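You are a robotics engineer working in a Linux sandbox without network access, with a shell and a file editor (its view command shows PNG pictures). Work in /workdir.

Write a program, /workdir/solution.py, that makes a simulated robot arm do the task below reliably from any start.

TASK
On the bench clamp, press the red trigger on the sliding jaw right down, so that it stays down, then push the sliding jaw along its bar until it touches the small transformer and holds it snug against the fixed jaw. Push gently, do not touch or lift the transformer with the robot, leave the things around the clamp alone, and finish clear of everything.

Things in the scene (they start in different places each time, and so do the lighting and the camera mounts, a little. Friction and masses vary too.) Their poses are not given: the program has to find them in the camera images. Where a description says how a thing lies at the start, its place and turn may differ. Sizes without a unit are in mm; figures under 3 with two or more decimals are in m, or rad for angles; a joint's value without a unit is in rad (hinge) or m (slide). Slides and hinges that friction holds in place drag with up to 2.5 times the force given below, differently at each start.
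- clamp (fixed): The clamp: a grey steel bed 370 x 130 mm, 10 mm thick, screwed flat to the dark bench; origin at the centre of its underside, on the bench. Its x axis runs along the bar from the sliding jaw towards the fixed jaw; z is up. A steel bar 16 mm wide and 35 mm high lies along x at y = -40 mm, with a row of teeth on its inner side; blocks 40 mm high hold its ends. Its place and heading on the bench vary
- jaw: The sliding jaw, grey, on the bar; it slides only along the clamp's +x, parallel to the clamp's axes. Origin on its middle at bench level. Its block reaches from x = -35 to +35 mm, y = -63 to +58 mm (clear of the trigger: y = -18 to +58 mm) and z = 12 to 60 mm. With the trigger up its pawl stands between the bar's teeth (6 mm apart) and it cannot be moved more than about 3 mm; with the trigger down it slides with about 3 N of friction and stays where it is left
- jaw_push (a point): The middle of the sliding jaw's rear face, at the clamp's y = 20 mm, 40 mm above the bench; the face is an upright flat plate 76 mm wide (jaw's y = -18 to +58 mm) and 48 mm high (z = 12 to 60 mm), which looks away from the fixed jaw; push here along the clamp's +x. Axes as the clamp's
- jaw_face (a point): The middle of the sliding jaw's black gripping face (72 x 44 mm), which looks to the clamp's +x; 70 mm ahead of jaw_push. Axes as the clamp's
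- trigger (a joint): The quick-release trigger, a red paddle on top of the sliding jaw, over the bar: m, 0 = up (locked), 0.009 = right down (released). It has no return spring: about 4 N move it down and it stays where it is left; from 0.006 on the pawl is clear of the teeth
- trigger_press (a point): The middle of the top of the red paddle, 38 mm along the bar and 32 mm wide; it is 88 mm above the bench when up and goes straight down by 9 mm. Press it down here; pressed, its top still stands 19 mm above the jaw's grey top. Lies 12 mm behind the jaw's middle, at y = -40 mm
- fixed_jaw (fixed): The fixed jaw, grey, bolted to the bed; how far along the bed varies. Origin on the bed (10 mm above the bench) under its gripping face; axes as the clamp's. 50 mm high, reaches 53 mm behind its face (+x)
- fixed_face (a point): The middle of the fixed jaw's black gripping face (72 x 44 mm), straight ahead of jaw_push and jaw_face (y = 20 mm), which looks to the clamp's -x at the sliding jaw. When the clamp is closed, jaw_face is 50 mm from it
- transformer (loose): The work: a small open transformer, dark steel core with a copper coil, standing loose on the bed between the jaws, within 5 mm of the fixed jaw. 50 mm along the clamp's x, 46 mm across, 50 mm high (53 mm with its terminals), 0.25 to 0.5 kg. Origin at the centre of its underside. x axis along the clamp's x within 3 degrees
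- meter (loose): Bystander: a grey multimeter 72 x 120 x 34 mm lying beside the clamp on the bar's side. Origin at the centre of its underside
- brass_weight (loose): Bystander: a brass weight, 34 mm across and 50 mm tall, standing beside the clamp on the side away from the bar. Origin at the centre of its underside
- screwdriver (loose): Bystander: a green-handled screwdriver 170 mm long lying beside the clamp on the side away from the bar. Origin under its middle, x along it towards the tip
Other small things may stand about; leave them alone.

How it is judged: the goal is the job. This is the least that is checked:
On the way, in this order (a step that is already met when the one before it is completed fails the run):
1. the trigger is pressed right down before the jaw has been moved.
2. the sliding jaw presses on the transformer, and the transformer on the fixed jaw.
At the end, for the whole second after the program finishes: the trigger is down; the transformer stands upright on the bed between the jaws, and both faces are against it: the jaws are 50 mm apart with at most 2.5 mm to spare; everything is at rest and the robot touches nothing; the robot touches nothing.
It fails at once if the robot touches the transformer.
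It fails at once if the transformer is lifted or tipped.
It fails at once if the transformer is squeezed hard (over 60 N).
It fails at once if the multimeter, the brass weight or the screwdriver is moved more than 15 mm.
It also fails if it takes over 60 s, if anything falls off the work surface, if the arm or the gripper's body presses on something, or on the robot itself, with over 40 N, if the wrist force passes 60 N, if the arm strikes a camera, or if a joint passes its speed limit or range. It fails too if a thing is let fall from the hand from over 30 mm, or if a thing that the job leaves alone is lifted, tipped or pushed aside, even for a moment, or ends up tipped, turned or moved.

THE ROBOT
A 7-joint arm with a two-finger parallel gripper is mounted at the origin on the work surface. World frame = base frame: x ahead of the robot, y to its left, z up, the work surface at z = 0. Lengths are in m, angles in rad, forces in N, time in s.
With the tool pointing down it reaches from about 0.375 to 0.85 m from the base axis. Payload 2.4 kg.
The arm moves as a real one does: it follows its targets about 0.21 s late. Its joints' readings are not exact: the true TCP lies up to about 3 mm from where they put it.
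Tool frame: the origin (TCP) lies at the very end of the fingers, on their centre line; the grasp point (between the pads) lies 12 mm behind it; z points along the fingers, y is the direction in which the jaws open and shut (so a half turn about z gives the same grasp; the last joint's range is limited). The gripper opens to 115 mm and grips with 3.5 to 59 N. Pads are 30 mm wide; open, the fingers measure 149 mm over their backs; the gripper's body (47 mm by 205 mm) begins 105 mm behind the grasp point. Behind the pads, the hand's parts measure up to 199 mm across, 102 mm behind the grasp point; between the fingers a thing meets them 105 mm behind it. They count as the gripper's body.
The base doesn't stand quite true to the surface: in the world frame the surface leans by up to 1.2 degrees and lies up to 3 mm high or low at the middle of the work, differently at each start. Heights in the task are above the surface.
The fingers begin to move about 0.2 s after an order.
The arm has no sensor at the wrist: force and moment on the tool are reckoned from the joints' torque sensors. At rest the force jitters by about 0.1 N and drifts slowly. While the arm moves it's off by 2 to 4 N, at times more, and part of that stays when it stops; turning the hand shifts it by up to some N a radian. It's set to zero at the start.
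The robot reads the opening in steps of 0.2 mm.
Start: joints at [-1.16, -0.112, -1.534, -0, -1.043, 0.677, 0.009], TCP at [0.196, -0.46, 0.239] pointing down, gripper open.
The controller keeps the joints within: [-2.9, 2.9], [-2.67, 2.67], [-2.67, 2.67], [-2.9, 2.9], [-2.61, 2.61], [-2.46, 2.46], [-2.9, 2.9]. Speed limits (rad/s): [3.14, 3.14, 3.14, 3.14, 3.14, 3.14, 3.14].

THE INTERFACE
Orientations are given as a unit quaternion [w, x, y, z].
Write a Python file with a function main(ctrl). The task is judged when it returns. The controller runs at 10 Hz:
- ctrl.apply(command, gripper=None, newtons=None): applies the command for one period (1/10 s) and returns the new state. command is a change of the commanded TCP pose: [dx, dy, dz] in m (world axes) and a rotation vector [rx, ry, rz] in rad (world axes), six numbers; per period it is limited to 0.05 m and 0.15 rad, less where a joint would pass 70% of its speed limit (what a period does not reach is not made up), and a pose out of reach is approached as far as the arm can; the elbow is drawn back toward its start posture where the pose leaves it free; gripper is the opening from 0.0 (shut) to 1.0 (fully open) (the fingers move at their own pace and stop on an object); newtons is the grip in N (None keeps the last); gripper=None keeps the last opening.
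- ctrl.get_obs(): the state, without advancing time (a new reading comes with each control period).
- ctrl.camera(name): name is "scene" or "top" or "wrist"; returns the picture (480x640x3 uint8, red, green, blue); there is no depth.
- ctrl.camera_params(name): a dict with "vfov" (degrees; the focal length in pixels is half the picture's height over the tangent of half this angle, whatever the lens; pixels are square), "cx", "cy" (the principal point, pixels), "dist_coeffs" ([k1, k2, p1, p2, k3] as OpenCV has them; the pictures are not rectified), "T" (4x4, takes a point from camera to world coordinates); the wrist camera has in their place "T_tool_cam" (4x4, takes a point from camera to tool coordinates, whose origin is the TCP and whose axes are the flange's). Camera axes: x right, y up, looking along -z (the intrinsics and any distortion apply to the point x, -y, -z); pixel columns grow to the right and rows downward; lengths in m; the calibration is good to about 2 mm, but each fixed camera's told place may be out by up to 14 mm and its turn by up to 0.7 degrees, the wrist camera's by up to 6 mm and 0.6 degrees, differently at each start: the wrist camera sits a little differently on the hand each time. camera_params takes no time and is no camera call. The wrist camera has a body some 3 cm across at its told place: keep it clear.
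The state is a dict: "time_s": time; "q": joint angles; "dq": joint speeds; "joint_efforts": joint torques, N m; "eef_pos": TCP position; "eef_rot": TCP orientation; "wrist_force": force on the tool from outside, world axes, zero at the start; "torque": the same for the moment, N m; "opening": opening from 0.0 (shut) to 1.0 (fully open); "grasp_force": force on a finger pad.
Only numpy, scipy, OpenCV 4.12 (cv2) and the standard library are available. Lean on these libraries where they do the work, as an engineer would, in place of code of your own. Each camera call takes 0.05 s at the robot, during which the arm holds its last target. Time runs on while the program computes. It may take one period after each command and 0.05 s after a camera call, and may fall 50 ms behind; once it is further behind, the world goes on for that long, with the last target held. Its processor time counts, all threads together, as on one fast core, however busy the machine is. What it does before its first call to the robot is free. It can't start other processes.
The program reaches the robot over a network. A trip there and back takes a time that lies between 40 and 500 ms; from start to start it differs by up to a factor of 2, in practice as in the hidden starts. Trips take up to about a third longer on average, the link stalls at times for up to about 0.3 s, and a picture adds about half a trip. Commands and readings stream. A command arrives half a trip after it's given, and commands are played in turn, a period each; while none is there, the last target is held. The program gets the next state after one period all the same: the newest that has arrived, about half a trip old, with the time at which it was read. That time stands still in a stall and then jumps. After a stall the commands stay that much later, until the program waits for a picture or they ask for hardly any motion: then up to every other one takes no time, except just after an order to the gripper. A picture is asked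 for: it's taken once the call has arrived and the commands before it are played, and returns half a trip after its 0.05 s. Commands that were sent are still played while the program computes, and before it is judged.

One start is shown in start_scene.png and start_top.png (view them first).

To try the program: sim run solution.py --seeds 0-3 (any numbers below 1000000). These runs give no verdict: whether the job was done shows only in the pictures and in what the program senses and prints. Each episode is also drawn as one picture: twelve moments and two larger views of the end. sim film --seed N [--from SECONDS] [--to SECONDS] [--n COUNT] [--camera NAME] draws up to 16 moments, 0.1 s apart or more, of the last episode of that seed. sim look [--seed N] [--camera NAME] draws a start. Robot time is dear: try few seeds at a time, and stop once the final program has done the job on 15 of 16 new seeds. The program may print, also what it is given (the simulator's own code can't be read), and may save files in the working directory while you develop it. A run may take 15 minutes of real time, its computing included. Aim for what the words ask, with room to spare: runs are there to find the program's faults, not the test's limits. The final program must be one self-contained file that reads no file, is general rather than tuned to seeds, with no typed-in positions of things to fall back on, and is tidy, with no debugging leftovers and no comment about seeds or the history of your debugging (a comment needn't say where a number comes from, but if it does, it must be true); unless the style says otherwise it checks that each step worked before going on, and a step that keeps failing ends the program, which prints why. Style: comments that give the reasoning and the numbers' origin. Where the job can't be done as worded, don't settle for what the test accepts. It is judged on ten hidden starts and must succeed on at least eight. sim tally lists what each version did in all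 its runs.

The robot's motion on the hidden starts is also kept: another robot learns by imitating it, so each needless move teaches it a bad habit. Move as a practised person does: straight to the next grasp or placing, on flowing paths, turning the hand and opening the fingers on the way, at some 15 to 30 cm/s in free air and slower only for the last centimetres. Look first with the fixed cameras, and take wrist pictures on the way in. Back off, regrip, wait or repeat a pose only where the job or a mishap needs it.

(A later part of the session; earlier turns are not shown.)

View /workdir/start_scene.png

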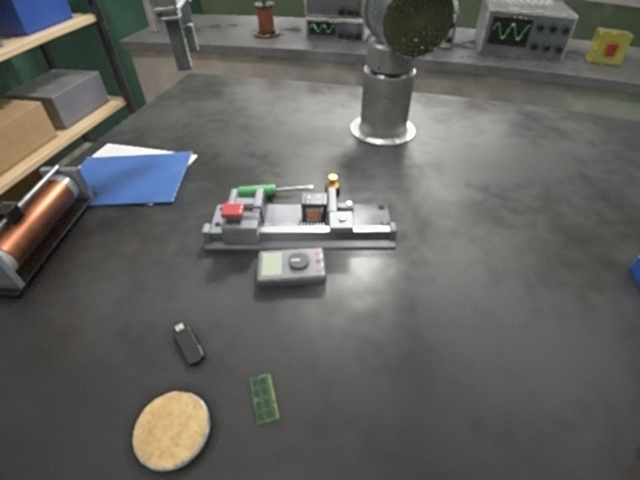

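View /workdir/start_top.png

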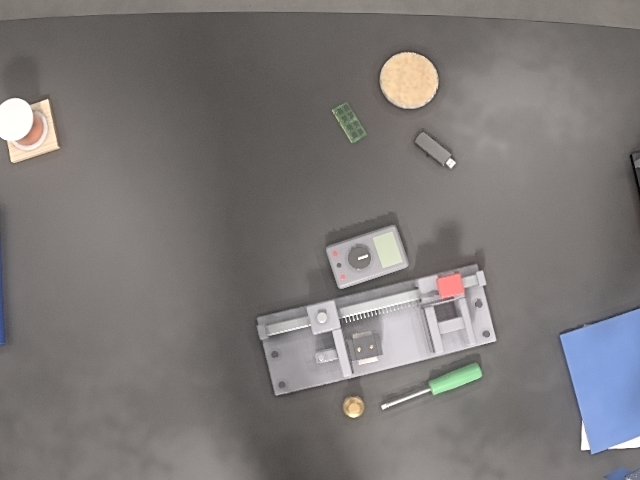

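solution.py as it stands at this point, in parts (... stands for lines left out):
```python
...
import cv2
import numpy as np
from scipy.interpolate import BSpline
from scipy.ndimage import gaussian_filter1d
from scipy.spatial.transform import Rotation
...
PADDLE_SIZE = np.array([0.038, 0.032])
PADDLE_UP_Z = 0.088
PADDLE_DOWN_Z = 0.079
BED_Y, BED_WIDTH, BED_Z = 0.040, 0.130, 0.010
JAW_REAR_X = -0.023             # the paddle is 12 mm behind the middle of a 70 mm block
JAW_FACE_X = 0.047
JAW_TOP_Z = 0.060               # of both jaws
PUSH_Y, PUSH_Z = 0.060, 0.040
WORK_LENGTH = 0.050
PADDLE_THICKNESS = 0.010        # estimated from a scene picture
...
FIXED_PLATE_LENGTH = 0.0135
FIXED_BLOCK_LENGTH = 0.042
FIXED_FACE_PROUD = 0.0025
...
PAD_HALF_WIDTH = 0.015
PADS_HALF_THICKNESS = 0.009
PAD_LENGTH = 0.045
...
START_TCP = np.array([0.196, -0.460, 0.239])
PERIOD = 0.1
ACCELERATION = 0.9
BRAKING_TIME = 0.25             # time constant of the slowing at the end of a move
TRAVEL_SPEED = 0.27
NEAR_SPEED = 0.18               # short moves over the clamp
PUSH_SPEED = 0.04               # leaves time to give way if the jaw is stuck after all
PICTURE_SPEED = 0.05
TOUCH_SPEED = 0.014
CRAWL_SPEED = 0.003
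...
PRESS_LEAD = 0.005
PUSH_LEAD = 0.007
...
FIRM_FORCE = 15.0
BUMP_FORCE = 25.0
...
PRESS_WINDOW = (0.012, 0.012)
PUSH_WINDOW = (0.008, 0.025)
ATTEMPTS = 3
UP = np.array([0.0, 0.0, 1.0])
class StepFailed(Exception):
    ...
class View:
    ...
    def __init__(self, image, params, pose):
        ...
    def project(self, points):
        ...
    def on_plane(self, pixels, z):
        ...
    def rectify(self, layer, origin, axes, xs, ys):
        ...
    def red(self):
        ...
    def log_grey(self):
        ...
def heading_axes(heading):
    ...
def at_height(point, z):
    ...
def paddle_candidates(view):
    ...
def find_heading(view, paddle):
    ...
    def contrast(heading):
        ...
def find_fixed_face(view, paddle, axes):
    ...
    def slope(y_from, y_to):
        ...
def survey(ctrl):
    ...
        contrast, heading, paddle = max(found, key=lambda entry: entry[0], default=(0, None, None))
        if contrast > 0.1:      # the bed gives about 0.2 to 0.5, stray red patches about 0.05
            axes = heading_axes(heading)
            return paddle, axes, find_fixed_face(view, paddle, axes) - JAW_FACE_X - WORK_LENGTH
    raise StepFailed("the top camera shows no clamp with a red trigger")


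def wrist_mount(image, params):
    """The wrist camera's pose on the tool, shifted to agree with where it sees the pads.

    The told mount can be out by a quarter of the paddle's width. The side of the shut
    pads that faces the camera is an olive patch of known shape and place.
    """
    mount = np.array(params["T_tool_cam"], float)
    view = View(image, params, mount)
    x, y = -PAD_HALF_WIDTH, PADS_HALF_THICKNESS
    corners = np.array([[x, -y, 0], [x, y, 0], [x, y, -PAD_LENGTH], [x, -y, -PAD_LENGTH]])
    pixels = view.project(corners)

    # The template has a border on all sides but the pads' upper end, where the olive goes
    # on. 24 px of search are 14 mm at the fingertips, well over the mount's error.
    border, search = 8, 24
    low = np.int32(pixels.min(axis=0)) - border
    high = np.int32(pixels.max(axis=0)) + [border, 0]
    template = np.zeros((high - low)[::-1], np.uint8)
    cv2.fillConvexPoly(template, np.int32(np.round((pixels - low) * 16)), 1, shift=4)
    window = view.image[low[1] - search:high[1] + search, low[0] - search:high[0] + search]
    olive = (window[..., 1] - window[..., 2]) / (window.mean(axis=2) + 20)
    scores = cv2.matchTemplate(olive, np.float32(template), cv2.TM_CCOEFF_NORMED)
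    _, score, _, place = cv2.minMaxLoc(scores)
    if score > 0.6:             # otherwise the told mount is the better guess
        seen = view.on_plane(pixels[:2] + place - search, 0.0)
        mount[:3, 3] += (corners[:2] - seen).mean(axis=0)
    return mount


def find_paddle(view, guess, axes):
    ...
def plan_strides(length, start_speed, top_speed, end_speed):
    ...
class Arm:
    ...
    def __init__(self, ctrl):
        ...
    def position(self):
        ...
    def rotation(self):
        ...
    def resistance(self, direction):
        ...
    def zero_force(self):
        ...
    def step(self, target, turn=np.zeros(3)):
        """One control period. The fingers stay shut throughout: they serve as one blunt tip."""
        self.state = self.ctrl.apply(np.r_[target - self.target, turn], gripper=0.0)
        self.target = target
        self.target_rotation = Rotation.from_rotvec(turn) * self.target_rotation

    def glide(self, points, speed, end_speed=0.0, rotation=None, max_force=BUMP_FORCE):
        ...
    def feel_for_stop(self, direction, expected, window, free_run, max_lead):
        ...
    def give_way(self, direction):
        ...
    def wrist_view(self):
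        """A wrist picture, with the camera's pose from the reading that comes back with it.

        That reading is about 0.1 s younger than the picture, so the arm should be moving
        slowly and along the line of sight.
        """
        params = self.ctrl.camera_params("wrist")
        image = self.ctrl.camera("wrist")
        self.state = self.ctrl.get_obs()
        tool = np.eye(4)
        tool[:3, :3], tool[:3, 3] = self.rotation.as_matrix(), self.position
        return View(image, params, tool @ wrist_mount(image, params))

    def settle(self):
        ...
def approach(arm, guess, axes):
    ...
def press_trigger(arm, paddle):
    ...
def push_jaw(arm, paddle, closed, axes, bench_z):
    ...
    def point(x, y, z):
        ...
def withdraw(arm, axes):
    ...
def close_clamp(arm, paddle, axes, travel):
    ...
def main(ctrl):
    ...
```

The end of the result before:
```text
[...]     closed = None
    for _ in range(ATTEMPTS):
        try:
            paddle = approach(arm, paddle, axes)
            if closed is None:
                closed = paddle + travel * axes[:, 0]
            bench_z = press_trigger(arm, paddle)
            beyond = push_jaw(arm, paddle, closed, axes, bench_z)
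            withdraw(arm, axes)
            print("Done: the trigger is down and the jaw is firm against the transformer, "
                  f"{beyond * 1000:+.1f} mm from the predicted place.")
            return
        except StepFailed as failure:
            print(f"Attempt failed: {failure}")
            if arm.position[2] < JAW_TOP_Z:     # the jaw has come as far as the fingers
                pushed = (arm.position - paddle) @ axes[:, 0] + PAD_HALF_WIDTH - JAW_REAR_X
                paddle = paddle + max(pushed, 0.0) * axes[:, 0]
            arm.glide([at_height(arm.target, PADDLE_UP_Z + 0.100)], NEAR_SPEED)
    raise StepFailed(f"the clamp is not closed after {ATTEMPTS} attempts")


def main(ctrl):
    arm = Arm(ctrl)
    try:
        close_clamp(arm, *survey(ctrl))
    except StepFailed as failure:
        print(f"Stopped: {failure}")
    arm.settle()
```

```bash
cd /workdir; sed -i 's/"""One control period. The fingers stay shut throughout: they serve as one blunt tip."""/"""One control period. The fingers shut on the first move and serve as one blunt tip."""/' solution.py; sim run solution.py --seeds 200-203
```

```text
seed 200: ran (12.21 s)
  peaks (forces smoothed over 0.04 s; joint_speed as a share of its limit): {'wrist_N': 19.09, 'joint_speed': 0.2}
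  printed:
    Done: the trigger is down and the jaw is firm against the transformer, +1.6 mm from the predicted place.
seed 201: ran (12.47 s)
  peaks (forces smoothed over 0.04 s; joint_speed as a share of its limit): {'wrist_N': 22.43, 'joint_speed': 0.25}
  printed:
    Done: the trigger is down and the jaw is firm against the transformer, +2.5 mm from the predicted place.
seed 202: ran (12.12 s)
  peaks (forces smoothed over 0.04 s; joint_speed as a share of its limit): {'wrist_N': 22.78, 'joint_speed': 0.29}
  printed:
    Done: the trigger is down and the jaw is firm against the transformer, -6.7 mm from the predicted place.
seed 203: ran (11.73 s)
  peaks (forces smoothed over 0.04 s; joint_speed as a share of its limit): {'wrist_N': 22.77, 'joint_speed': 0.29}
  printed:
    Done: the trigger is down and the jaw is firm against the transformer, -2.5 mm from the predicted place.
seed 200 drawn, picture: /workdir/pics/film_19_200.png
seed 201 drawn, picture: /workdir/pics/film_19_201.png
seed 202 drawn, picture: /workdir/pics/film_19_202.png
seed 203 drawn, picture: /workdir/pics/film_19_203.png
4 run
```

```bash
cd /workdir; cat solution.py wrap.py > dev.py; sim run dev.py --seeds 202; python3 ana.py 1 0 | sed -n '1p;22,105p'
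```

View /workdir/a.png

```text
seed 202: ran (13.96 s)
  peaks (forces smoothed over 0.04 s; joint_speed as a share of its limit): {'wrist_N': 22.78, 'joint_speed': 0.29}
  printed:
    stop err mm [-0.3 -0.1 -0.9] 0.9 F 20.1 creep steps 16 t 4.75
    stop err mm [-1.2 -6.6 -0.1] -6.7 F 20.5 creep steps 10 t 9.3417
    Done: the trigger is down and the jaw is firm against the transformer, -6.7 mm from the predicted place.
    end 10.65
    mount [0. 0. 0.] top err [10.5  2.5  0. ] travel 0.10900000000000008
seed 202 drawn, picture: /workdir/pics/film_20_202.png
1 run
data/r_17849_3231.pkl [ 195.4 -458.3  235.4] pic dt 0.19999999999999973 [ 14.5 -11.2 -25. ] left [  3.8  -1.7 -17.7]
2.44 cmd [-2.  -0.7 67.7] v 138 pos [-6.5 -0.8 90.9] v 387 F [ 2.2 -0.2 -1.8] 0.099
2.55 cmd [-0.2  0.1 50. ] v 178 pos [-6.3 -2.  87.6] v 35 F [ 1.9  0.4 -0.6] 0.066
2.65 cmd [ 0.9  0.6 32.3] v 178 pos [-5.7 -3.7 82. ] v 58 F [ 1.3 -1.3 -0. ] 0.165
2.74 cmd [ 1.4  0.8 18.9] v 134 pos [-4.1 -2.3 69.8] v 124 F [ 1.2 -1.7  0.6] 0.246
2.85 cmd [ 1.5  0.9 10.9] v 80 pos [-2.3 -0.5 51.4] v 186 F [ 1.2 -0.1 -0. ] 0.246
2.95 cmd [1.6 0.9 6.1] v 48 pos [-1.1  0.7 35.5] v 160 F [ 1.   0.7 -0.2] 0.196
3.04 cmd [1.6 0.9 3.2] v 29 pos [-0.5  1.1 24.2] v 112 F [ 0.8  0.7 -0.4] 0.135
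3.14 cmd [1.6 0.9 1.4] v 17 pos [-0.3  0.8 16.1] v 81 F [ 0.8  0.5 -0.8] 0.088
3.24 cmd [1.6 0.9 0. ] v 14 pos [-0.4  0.4 11. ] v 51 F [-0.1  0.7 -0.5] 0.056
3.34 cmd [ 1.6  0.9 -1.4] v 14 pos [-0.4  0.2  7.8] v 33 F [ 0.3  0.1 -0.1] 0.036
3.44 cmd [ 1.6  0.9 -2.8] v 14 pos [-0.4  0.1  5.6] v 22 F [0.4 0.5 0.1] 0.026
3.55 cmd [ 1.6  0.9 -4.2] v 14 pos [-0.4  0.1  3.7] v 19 F [0.4 0.1 0.2] 0.021
3.64 cmd [ 1.6  0.9 -5.6] v 14 pos [-0.3  0.2  2.2] v 15 F [0.4 0.  0.3] 0.019
3.75 cmd [ 1.6  0.9 -7. ] v 14 pos [-0.3  0.3  0.5] v 17 F [ 0.5 -0.   0.3] 0.018
3.85 cmd [ 1.6  0.9 -8.1] v 11 pos [-0.3  0.3 -0.8] v 13 F [0.5 0.4 3.4] 0.009
3.94 cmd [ 1.6  0.9 -9.4] v 13 pos [-0.3  0.3 -1.5] v 6 F [0.5 1.1 4.3] 0.02
4.05 cmd [  1.6   0.9 -10. ] v 6 pos [-0.3  0.3 -3.3] v 19 F [0.6 0.8 4.2] 0.018
4.15 cmd [  1.6   0.9 -11.4] v 14 pos [-0.3  0.3 -4.8] v 14 F [0.7 0.9 4.1] 0.017
4.25 cmd [  1.6   0.9 -12.8] v 14 pos [-0.3  0.3 -6. ] v 12 F [0.8 0.8 4.5] 0.012
4.34 cmd [  1.6   0.9 -14.2] v 14 pos [-0.3  0.3 -7. ] v 10 F [1.  1.  4.8] 0.014
4.45 cmd [  1.6   0.9 -15.5] v 13 pos [-0.3  0.3 -8.4] v 14 F [1.2 1.  5. ] 0.016
4.55 cmd [  1.6   0.9 -16.9] v 14 pos [-0.2  0.3 -9.8] v 14 F [1.  1.1 9.5] 0.022
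4.65 cmd [  1.6   0.9 -18.3] v 14 pos [-0.2  0.3 -9.8] v 1 F [ 1.6  2.6 14.2] 0.007
4.75 cmd [ 1.6  0.9 -6.4] v 119 pos [-0.2  0.3 -9.9] v 1 F [ 1.9  3.9 19.3] 0.004
4.84 cmd [-1.8  4.8  0.2] v 83 pos [-0.2  0.3 -9.9] v 1 F [ 2.2  4.8 23.7] 0.002
4.93 cmd [-13.2  18.    2.6] v 177 pos [-0.2  0.3 -9.9] v 0 F [ 2.1  4.8 23.6] 0.001
5.04 cmd [-24.9  31.4   1.5] v 178 pos [-0.3  0.5 -9.6] v 4 F [ 0.8 -1.8  0.3] 0.08
5.15 cmd [-36.2  44.6  -1.9] v 177 pos [-4.3  6.3 -3.1] v 96 F [ 2.5  0.  -0.6] 0.284
5.24 cmd [-46.2  56.1 -10.7] v 176 pos [-13.4  15.6   2.4] v 141 F [ 1.4 -1.2  0.5] 0.326
5.34 cmd [-50.4  60.9 -26.8] v 173 pos [-24.8  29.5   2.8] v 180 F [ 1.3 -0.4  0.5] 0.31
5.44 cmd [-49.1  60.9 -42.1] v 153 pos [-36.2  41.1  -0.2] v 166 F [ 2.  -0.9  0.6] 0.322
5.55 cmd [-45.3  60.9 -50.3] v 91 pos [-45.4  51.4  -9.6] v 167 F [ 0.7 -1.1  0.9] 0.291
5.64 cmd [-40.4  60.9 -52.4] v 54 pos [-48.7  58.8 -22.2] v 149 F [ 1.4  0.1 -0.3] 0.26
5.75 cmd [-36.5  60.9 -52.4] v 40 pos [-48.9  59.2 -33.9] v 118 F [ 1.6 -0.5  1.1] 0.152
5.85 cmd [-32.5  60.9 -52.4] v 40 pos [-48.1  60.9 -42.6] v 88 F [-0.1 -0.2  0.8] 0.086
5.94 cmd [-28.5  60.9 -52.4] v 40 pos [-44.4  61.2 -46.4] v 54 F [-0.9 -0.3  4.6] 0.09
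6.04 cmd [-24.6  60.9 -52.4] v 40 pos [-41.6  60.7 -47.2] v 29 F [-4.2  0.8  3. ] 0.095
6.15 cmd [-20.6  60.9 -52.4] v 40 pos [-36.5  60.1 -48.7] v 54 F [-3.7  0.   2.7] 0.091
6.24 cmd [-16.7  60.9 -52.4] v 40 pos [-32.5  60.  -49.6] v 42 F [-3.9 -0.3  2.4] 0.09
6.34 cmd [-12.7  60.9 -52.4] v 40 pos [-28.2  60.  -50.5] v 44 F [-4.  -1.3  2.2] 0.084
6.45 cmd [ -8.8  60.9 -52.4] v 40 pos [-23.7  60.  -50.5] v 45 F [-3.3 -1.1 -0.5] 0.085
6.55 cmd [ -4.8  60.9 -52.4] v 40 pos [-19.7  60.  -50.5] v 41 F [-3.4 -2.  -2.8] 0.082
6.65 cmd [ -0.9  60.9 -52.4] v 40 pos [-15.2  60.  -50.3] v 44 F [-3.2 -0.9 -2.9] 0.083
6.75 cmd [  3.1  60.9 -52.4] v 40 pos [-11.2  60.1 -49.9] v 41 F [-3.1 -1.3 -2.9] 0.084
6.84 cmd [  7.1  60.9 -52.4] v 40 pos [ -7.4  60.2 -49.6] v 38 F [-2.8 -0.9 -3.1] 0.082
6.95 cmd [ 11.   60.9 -52.4] v 40 pos [ -3.   60.2 -49.4] v 44 F [-2.9 -0.6 -2.8] 0.085
7.04 cmd [ 15.   60.9 -52.4] v 40 pos [  0.6  60.2 -49.4] v 37 F [-3.  -0.1 -3.1] 0.083
7.14 cmd [ 18.9  60.9 -52.4] v 40 pos [  4.6  60.2 -49.3] v 40 F [-2.8 -0.3 -3. ] 0.084
7.25 cmd [ 22.9  60.9 -52.4] v 40 pos [  8.9  60.2 -49.2] v 43 F [-3.  -0.8 -2.4] 0.083
7.35 cmd [ 26.8  60.9 -52.4] v 40 pos [ 12.9  60.2 -49.2] v 40 F [-2.8 -1.1 -2.4] 0.083
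7.44 cmd [ 30.8  60.9 -52.4] v 40 pos [ 16.5  60.1 -49.2] v 36 F [-2.6 -1.5 -2.3] 0.086
7.54 cmd [ 34.7  60.9 -52.4] v 40 pos [ 20.5  60.1 -49.2] v 40 F [-2.4 -1.6 -2.8] 0.085
7.64 cmd [ 38.7  60.9 -52.4] v 40 pos [ 24.4  60.1 -49.2] v 40 F [-3.  -1.8 -3.1] 0.084
7.75 cmd [ 42.7  60.9 -52.4] v 40 pos [ 28.7  60.1 -49.2] v 43 F [-3.2 -2.  -3.1] 0.084
7.84 cmd [ 46.6  60.9 -52.4] v 40 pos [ 32.3  60.  -49.2] v 36 F [-3.5 -1.6 -2.6] 0.084
7.94 cmd [ 50.6  60.9 -52.4] v 40 pos [ 36.3  60.  -49.2] v 40 F [-3.6 -1.7 -2.4] 0.085
8.05 cmd [ 54.5  60.9 -52.4] v 40 pos [ 40.6  60.  -49.1] v 43 F [-3.5 -1.2 -1.8] 0.085
8.15 cmd [ 58.5  60.9 -52.4] v 40 pos [ 44.5  60.  -49.1] v 40 F [-3.2 -1.  -1.6] 0.084
8.24 cmd [ 61.   60.9 -52.4] v 26 pos [ 48.2  59.9 -49.1] v 36 F [-3.6 -0.7 -1.5] 0.083
8.35 cmd [ 62.6  60.9 -52.4] v 15 pos [ 52.4  59.9 -49.1] v 43 F [-3.4 -0.5 -1.6] 0.082
8.45 cmd [ 64.   60.9 -52.4] v 14 pos [ 56.   59.9 -49.1] v 36 F [-3.2 -0.8 -1.9] 0.066
8.55 cmd [ 65.4  60.9 -52.4] v 14 pos [ 58.6  59.9 -49.1] v 26 F [-3.1 -1.2 -2. ] 0.048
8.64 cmd [ 66.8  60.9 -52.4] v 14 pos [ 60.1  59.9 -49.1] v 15 F [-4.2 -1.3 -1.6] 0.037
8.74 cmd [ 68.2  60.9 -52.4] v 14 pos [ 61.7  59.8 -49.1] v 16 F [-4.2 -1.5 -1.5] 0.032
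8.85 cmd [ 69.6  60.9 -52.4] v 14 pos [ 63.2  59.8 -49.1] v 15 F [-4.1 -1.6 -1.9] 0.033
8.94 cmd [ 71.   60.9 -52.4] v 14 pos [ 64.2  59.9 -49.1] v 10 F [-6.1 -2.2 -1.9] 0.041
9.04 cmd [ 72.4  60.9 -52.4] v 14 pos [ 64.3  59.9 -49. ] v 1 F [-10.6  -2.1  -2.6] 0.028
9.05 cmd [ 73.8  60.9 -52.4] v 14 pos [ 64.3  59.9 -49. ] v 0 F [-11.   -2.1  -2.8] 0.028
9.25 cmd [ 74.1  60.9 -52.4] v 3 pos [ 64.3  59.9 -49. ] v 1 F [-17.5  -2.8  -2.6] 0.024
9.34 cmd [ 58.9  60.9 -52.4] v 152 pos [ 64.3  59.9 -48.9] v 0 F [-19.1  -2.9  -2.8] 0.021
9.44 cmd [ 53.3  60.9 -46.1] v 84 pos [ 64.3  59.9 -48.9] v 0 F [-21.   -3.1  -3. ] 0.019
9.55 cmd [ 49.7  60.9 -28.7] v 178 pos [ 64.3  59.9 -48.9] v 0 F [-20.9  -3.2  -3.2] 0.075
9.65 cmd [ 48.1  60.9 -10.9] v 178 pos [ 64.1  59.9 -49. ] v 2 F [-3.5 -2.6 -2.7] 0.17
9.74 cmd [47.3 60.9  6.9] v 178 pos [ 61.6  65.  -48.4] v 57 F [ 2.   0.3 -2.1] 0.134
9.85 cmd [47.  60.9 19.7] v 128 pos [ 55.2  67.1 -38.8] v 118 F [ 0.8  1.1 -3. ] 0.179
9.94 cmd [46.9 60.9 27.4] v 77 pos [ 51.5  62.1 -22.1] v 178 F [ 0.8 -0.4 -0.7] 0.222
10.05 cmd [46.9 60.9 32. ] v 46 pos [48.9 60.3 -2.6] v 198 F [ 0.5 -0.3 -0.8] 0.203
10.14 cmd [46.9 60.9 34.8] v 28 pos [47.6 59.6 11.4] v 140 F [ 0.9  0.6 -0.6] 0.17
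10.25 cmd [46.9 60.9 36.4] v 17 pos [46.5 59.7 23.1] v 118 F [ 1.   1.2 -0.8] 0.113
10.35 cmd [46.9 60.9 36.4] v 0 pos [45.8 60.2 29.9] v 68 F [ 1.2  1.3 -1. ] 0.076
10.45 cmd [46.9 60.9 36.4] v 0 pos [45.5 60.6 34.2] v 43 F [ 0.6  1.4 -0.8] 0.051
10.55 cmd [46.9 60.9 36.4] v 0 pos [45.3 60.6 37. ] v 28 F [ 0.7  1.3 -0.8] 0.031
10.65 cmd [46.9 60.9 36.4] v 0 pos [45.2 60.6 38.3] v 14 F [ 0.7  1.3 -0.7] 0.012
```

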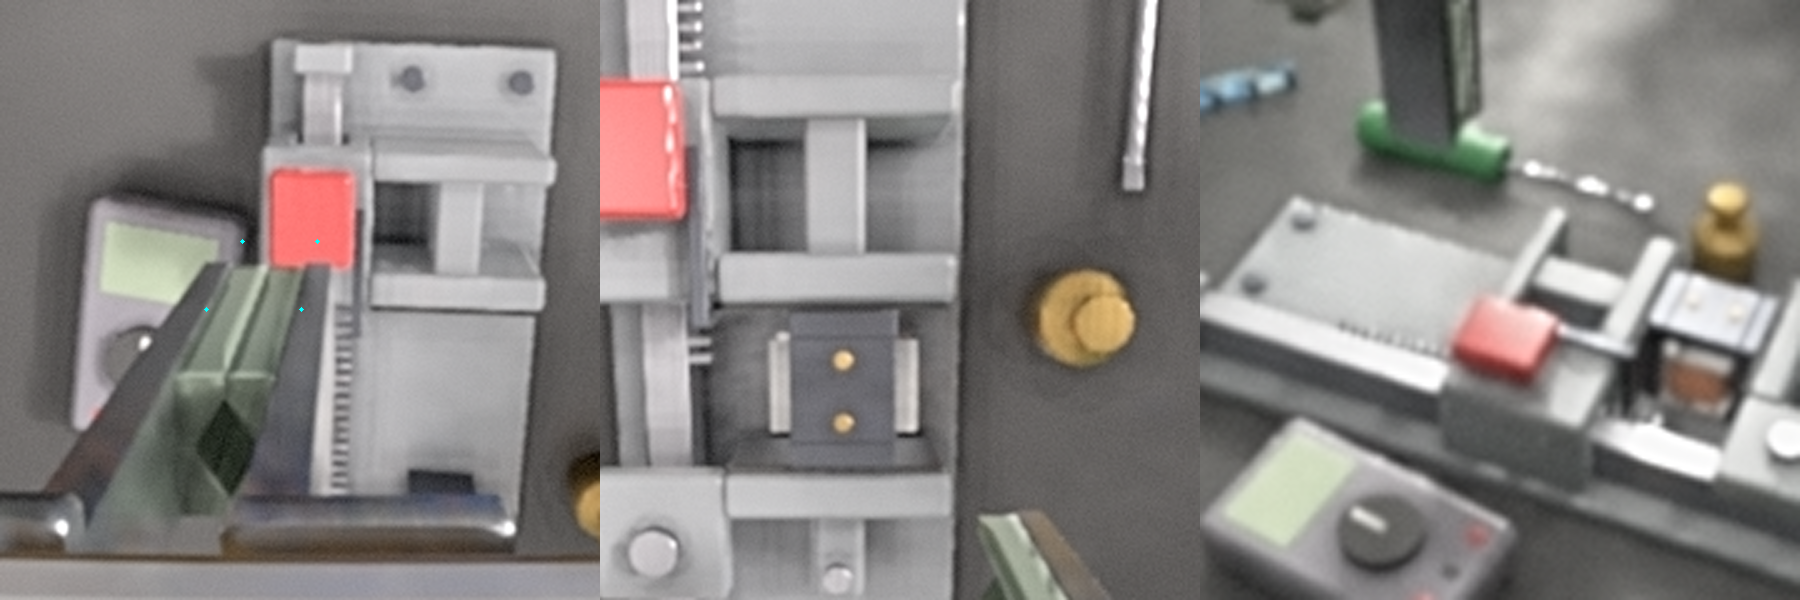

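```bash
cd /workdir; python3 - <<'E'
s=open('solution.py').read()
def rep(a,b):
    global s
    assert s.count(a)==1,a
    s=s.replace(a,b)
rep('''    # The template has a border on all sides but the pads' upper end, where the olive goes
    # on. 24 px of search are 14 mm at the fingertips, well over the mount's error.
    border, search = 8, 24
''','''    # The pads are compared with a rim, left out at their upper end where the olive goes on.
    # The rim is narrower than the grey fingers, or the meter's green display could get in.
    # 24 px of search are 14 mm at the fingertips, well over the mount's error.
    border, search = 6, 24
''')
rep('''    window = view.image''','''    with_rim = cv2.dilate(template, None, iterations=border)
    window = view.image''')
rep('''    scores = cv2.matchTemplate(olive, np.float32(template), cv2.TM_CCOEFF_NORMED)''','''    scores = cv2.matchTemplate(olive, np.float32(template), cv2.TM_CCOEFF_NORMED,
                               mask=np.float32(with_rim))''')
open('solution.py','w').write(s)
E
python3 - <<'E'
import pickle,glob
exec(open('/workdir/solution.py').read().replace("    if score > 0.6:","    s2=scores.copy(); cv2.circle(s2,place,12,-1,-1); print(round(score,2),'next',round(float(s2.max()),2),end=' ')\n    if score > 0.6:"))
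for f in glob.glob('/workdir/data/r_*.pkl'):
    D=pickle.load(open(f,'rb')); q=D['pics'][1]; M=wrist_mount(q[1],q[2]); print(((M-q[2]['T_tool_cam'])[:2,3]*1000).round(1),((D['info']['wrist_mount']-q[2]['T_tool_cam'])[:2,3]*1000).round(1))
E
```

```text
0.92 next 0.72 [-5.7  0.5] [-5.7  0.5]
0.92 next 0.71 [-5.7 -5. ] [-5.7 -5. ]
0.91 next 0.77 [-5.7 -3.8] [-5.7 -2.6]
0.91 next 0.71 [-3.8 -1.3] [-3.8 -1.3]
0.9 next 0.69 [-7.  -3.2] [-0.  0.]
0.91 next 0.75 [-7.6  0.4] [-7.6  0.4]
0.91 next 0.77 [-0.6 -0.6] [-1.3 -0.6]
0.91 next 0.7 [-3.8  1.1] [-3.8  1.1]
0.9 next 0.65 [-7.6  1.6] [-7.   1.6]
0.92 next 0.72 [-4.4 -3.2] [-4.4 -2.5]
0.92 next 0.76 [-1.3 -0.6] [-1.3 -0.6]
0.92 next 0.73 [-5.7  0.5] [-5.1  0.5]
0.92 next 0.69 [1.9 0.7] [1.3 0. ]
```

```bash
cd /workdir; sim run solution.py --seeds 300-307
```

```text
seed 300: ran (12.81 s)
  peaks (forces smoothed over 0.04 s; joint_speed as a share of its limit): {'wrist_N': 22.04, 'joint_speed': 0.27}
  printed:
    Done: the trigger is down and the jaw is firm against the transformer, -1.1 mm from the predicted place.
seed 301: ran (13.44 s, 0.05 s of it while the program computed)
  peaks (forces smoothed over 0.04 s; joint_speed as a share of its limit): {'wrist_N': 20.07, 'joint_speed': 0.19}
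  printed:
    Done: the trigger is down and the jaw is firm against the transformer, +6.1 mm from the predicted place.
seed 302: ran (13.6 s, 0.07 s of it while the program computed)
  peaks (forces smoothed over 0.04 s; joint_speed as a share of its limit): {'wrist_N': 21.05, 'joint_speed': 0.21}
  printed:
    Done: the trigger is down and the jaw is firm against the transformer, +5.3 mm from the predicted place.
seed 303: ran (11.44 s, 0.07 s of it while the program computed)
  peaks (forces smoothed over 0.04 s; joint_speed as a share of its limit): {'wrist_N': 26.53, 'joint_speed': 0.28}
  printed:
    Done: the trigger is down and the jaw is firm against the transformer, +0.1 mm from the predicted place.
seed 304: ran (13.5 s)
  peaks (forces smoothed over 0.04 s; joint_speed as a share of its limit): {'wrist_N': 26.58, 'joint_speed': 0.24}
  printed:
    Done: the trigger is down and the jaw is firm against the transformer, +1.5 mm from the predicted place.
seed 305: ran (13.62 s)
  peaks (forces smoothed over 0.04 s; joint_speed as a share of its limit): {'wrist_N': 22.96, 'joint_speed': 0.23}
  printed:
    Done: the trigger is down and the jaw is firm against the transformer, +3.2 mm from the predicted place.
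seed 306: ran (12.85 s)
  peaks (forces smoothed over 0.04 s; joint_speed as a share of its limit): {'wrist_N': 22.76, 'joint_speed': 0.25}
  printed:
    Done: the trigger is down and the jaw is firm against the transformer, +3.4 mm from the predicted place.
seed 307: ran (12.41 s)
  peaks (forces smoothed over 0.04 s; joint_speed as a share of its limit): {'wrist_N': 21.2, 'joint_speed': 0.19}
  printed:
    Done: the trigger is down and the jaw is firm against the transformer, +4.1 mm from the predicted place.
seed 300 drawn, picture: /workdir/pics/film_28_300.png
seed 301 drawn, picture: /workdir/pics/film_28_301.png
seed 302 drawn, picture: /workdir/pics/film_28_302.png
seed 303 drawn, picture: /workdir/pics/film_28_303.png
seed 304 drawn, picture: /workdir/pics/film_28_304.png
seed 305 drawn, picture: /workdir/pics/film_28_305.png
seed 306 drawn, picture: /workdir/pics/film_28_306.png
seed 307 drawn, picture: /workdir/pics/film_28_307.png
8 run
```

View /workdir/pics/film_28_301.png

```bash
cd /workdir; sim run solution.py --seeds 308-315
```

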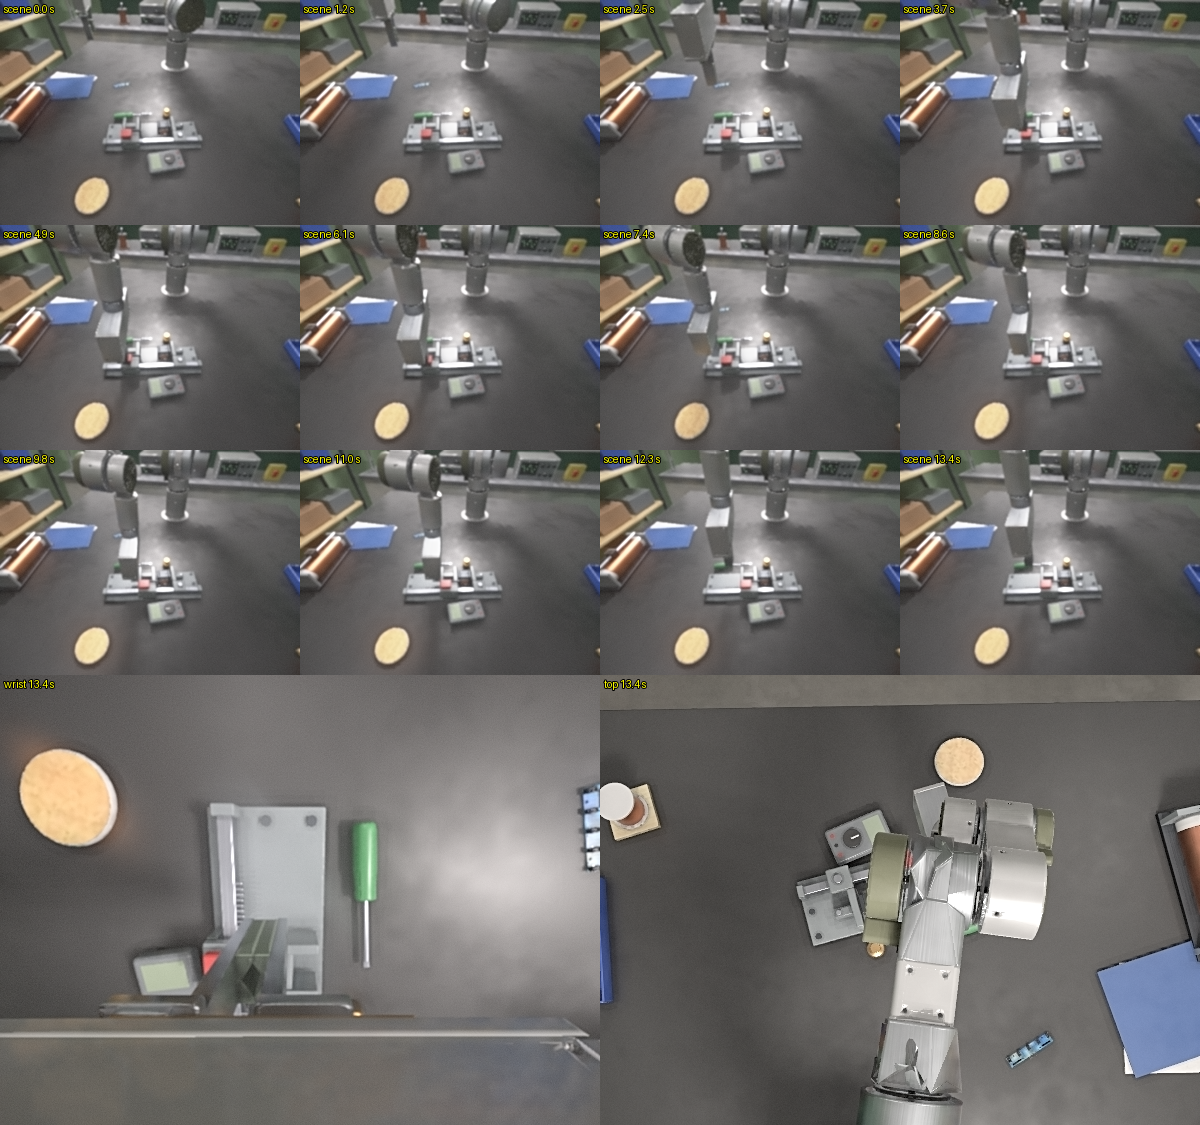

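```text
seed 308: ran (13.41 s)
  peaks (forces smoothed over 0.04 s; joint_speed as a share of its limit): {'wrist_N': 20.77, 'joint_speed': 0.24}
  printed:
    Done: the trigger is down and the jaw is firm against the transformer, +2.2 mm from the predicted place.
seed 309: ran (13.16 s, 0.07 s of it while the program computed)
  peaks (forces smoothed over 0.04 s; joint_speed as a share of its limit): {'wrist_N': 22.24, 'joint_speed': 0.21}
  printed:
    Done: the trigger is down and the jaw is firm against the transformer, +5.8 mm from the predicted place.
seed 310: ran (13.47 s)
  peaks (forces smoothed over 0.04 s; joint_speed as a share of its limit): {'wrist_N': 20.46, 'joint_speed': 0.22}
  printed:
    Done: the trigger is down and the jaw is firm against the transformer, +3.0 mm from the predicted place.
seed 311: ran (12.8 s, 0.05 s of it while the program computed)
  peaks (forces smoothed over 0.04 s; joint_speed as a share of its limit): {'wrist_N': 23.64, 'joint_speed': 0.24}
  printed:
    Done: the trigger is down and the jaw is firm against the transformer, +0.8 mm from the predicted place.
seed 312: ran (11.62 s)
  peaks (forces smoothed over 0.04 s; joint_speed as a share of its limit): {'wrist_N': 28.38, 'joint_speed': 0.32}
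  printed:
    Done: the trigger is down and the jaw is firm against the transformer, +4.0 mm from the predicted place.
seed 313: ran (12.22 s)
  peaks (forces smoothed over 0.04 s; joint_speed as a share of its limit): {'wrist_N': 23.68, 'joint_speed': 0.25}
  printed:
    Done: the trigger is down and the jaw is firm against the transformer, +0.9 mm from the predicted place.
seed 314: ran (12.9 s)
  peaks (forces smoothed over 0.04 s; joint_speed as a share of its limit): {'wrist_N': 22.87, 'joint_speed': 0.23}
  printed:
    Done: the trigger is down and the jaw is firm against the transformer, +5.4 mm from the predicted place.
seed 315: ran (12.47 s)
  peaks (forces smoothed over 0.04 s; joint_speed as a share of its limit): {'wrist_N': 21.34, 'joint_speed': 0.23}
  printed:
    Done: the trigger is down and the jaw is firm against the transformer, +0.3 mm from the predicted place.
seed 308 drawn, picture: /workdir/pics/film_36_308.png
seed 309 drawn, picture: /workdir/pics/film_36_309.png
seed 310 drawn, picture: /workdir/pics/film_36_310.png
seed 311 drawn, picture: /workdir/pics/film_36_311.png
seed 312 drawn, picture: /workdir/pics/film_36_312.png
seed 313 drawn, picture: /workdir/pics/film_36_313.png
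seed 314 drawn, picture: /workdir/pics/film_36_314.png
seed 315 drawn, picture: /workdir/pics/film_36_315.png
8 run
```

```bash
cd /workdir; for s in $(seq 300 315); do sim film --seed $s --n 2 --camera scene; done > films.txt; head -3 films.txt; python3 -c "
import re,cv2
f=re.findall(r'/workdir\S+png',open('films.txt').read()); print(len(f),cv2.imread(f[0]).shape)"; sim tally
```

```text
picture: /workdir/pics/part_0_300.png
picture: /workdir/pics/part_1_301.png
picture: /workdir/pics/part_2_302.png
16 (450, 1200, 3)
version 1, probe0.py: 1 runs, on seeds 1; peak wrist force 0 N, highest fall 0 mm, largest shift of a thing to be left alone 0 mm
version 2, probe1.py: 1 runs, on seeds 1; peak wrist force 24 N, highest fall 0 mm, largest shift of a thing to be left alone 0 mm
version 3, dev.py: 3 runs, on seeds 2-4; peak wrist force 25 N, highest fall 0 mm, largest shift of a thing to be left alone 0 mm
version 4, dev.py: 4 runs, on seeds 4-7; peak wrist force 28 N, highest fall 0 mm, largest shift of a thing to be left alone 0 mm
version 5, dev.py: 4 runs, on seeds 6,8-10; peak wrist force 23 N, highest fall 0 mm, largest shift of a thing to be left alone 0 mm
version 6, fault.py: 1 runs, on seeds 11; peak wrist force 53 N, highest fall 0 mm, largest shift of a thing to be left alone 0 mm
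version 7, fault.py: 1 runs, on seeds 11; peak wrist force 36 N, highest fall 0 mm, largest shift of a thing to be left alone 0 mm
version 8, solution.py: 4 runs, on seeds 200-203; peak wrist force 23 N, highest fall 0 mm, largest shift of a thing to be left alone 0 mm
version 9, dev.py: 1 runs, on seeds 202; peak wrist force 23 N, highest fall 0 mm, largest shift of a thing to be left alone 0 mm
version 10, solution.py as it stands: 16 runs, on seeds 300-315; peak wrist force 28 N, highest fall 0 mm, largest shift of a thing to be left alone 0 mm
```

```bash
cd /workdir; python3 -c "
import re,cv2,numpy as np
f=re.findall(r'/workdir\S+png',open('films.txt').read()); o=[]
for k in f:
    im=cv2.imread(k)[:,600:]; a=im.astype(int); m=((a[...,2]-a[...,1]>60)&(abs(a[...,1]-a[...,0])<22)).astype('u1'); m[:120]=0; m[:,:130]=0; m[:,520:]=0
    n,l,s,c=cv2.connectedComponentsWithStats(m); x,y=c[1+s[1:,4].argmax()].astype(int)
    o.append(cv2.resize(im[y-55:y+45,x-45:x+95],None,fx=3.5,fy=3.5,interpolation=cv2.INTER_CUBIC))
cv2.imwrite('a.png',np.vstack([np.hstack(o[i:i+4]) for i in range(0,16,4)]))"
```

View /workdir/a.png

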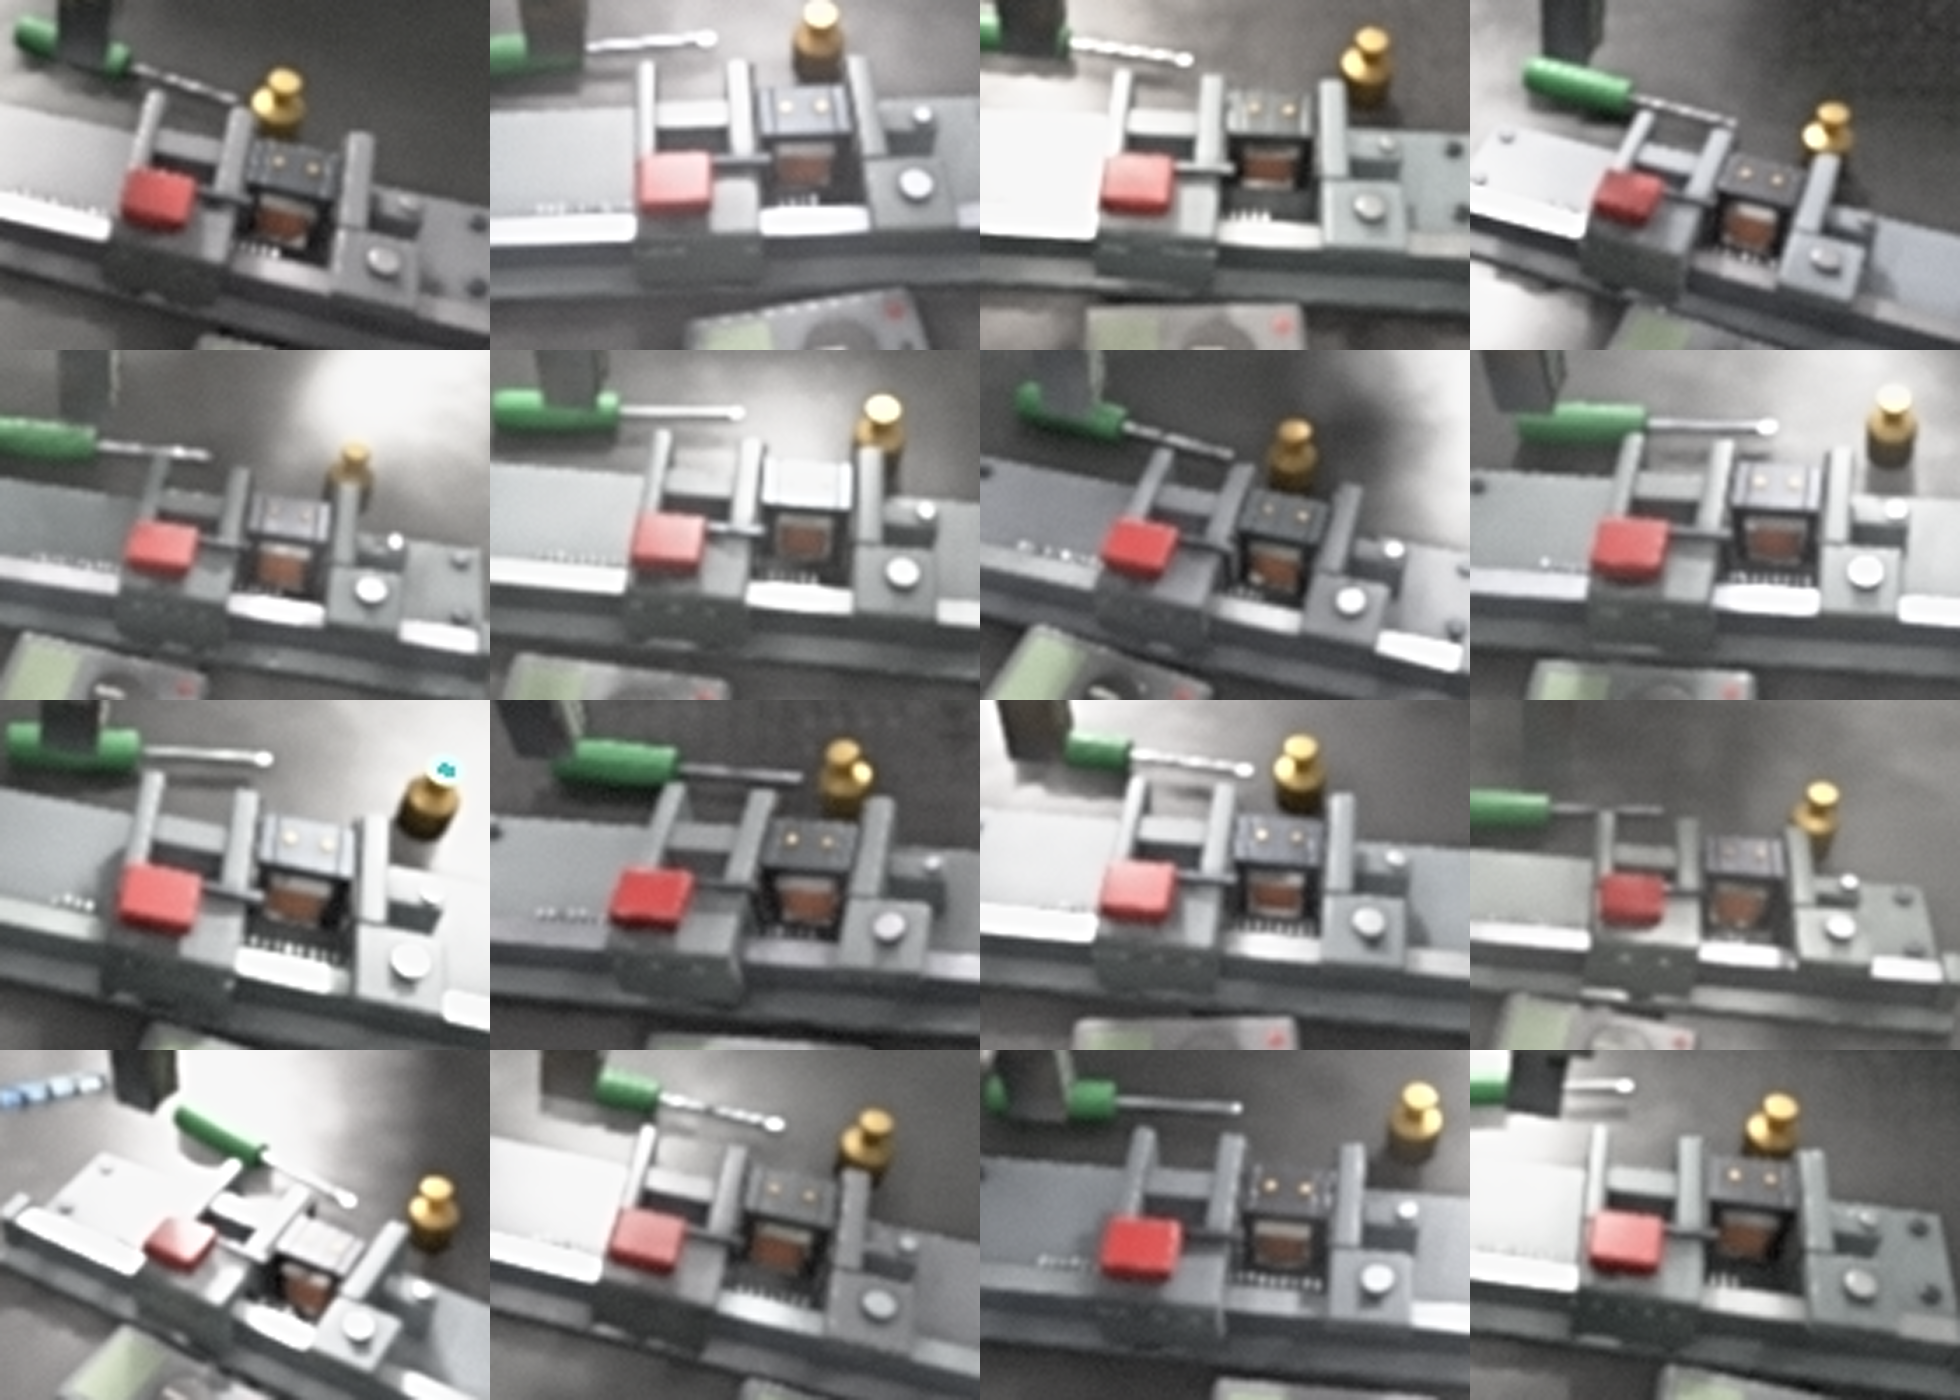

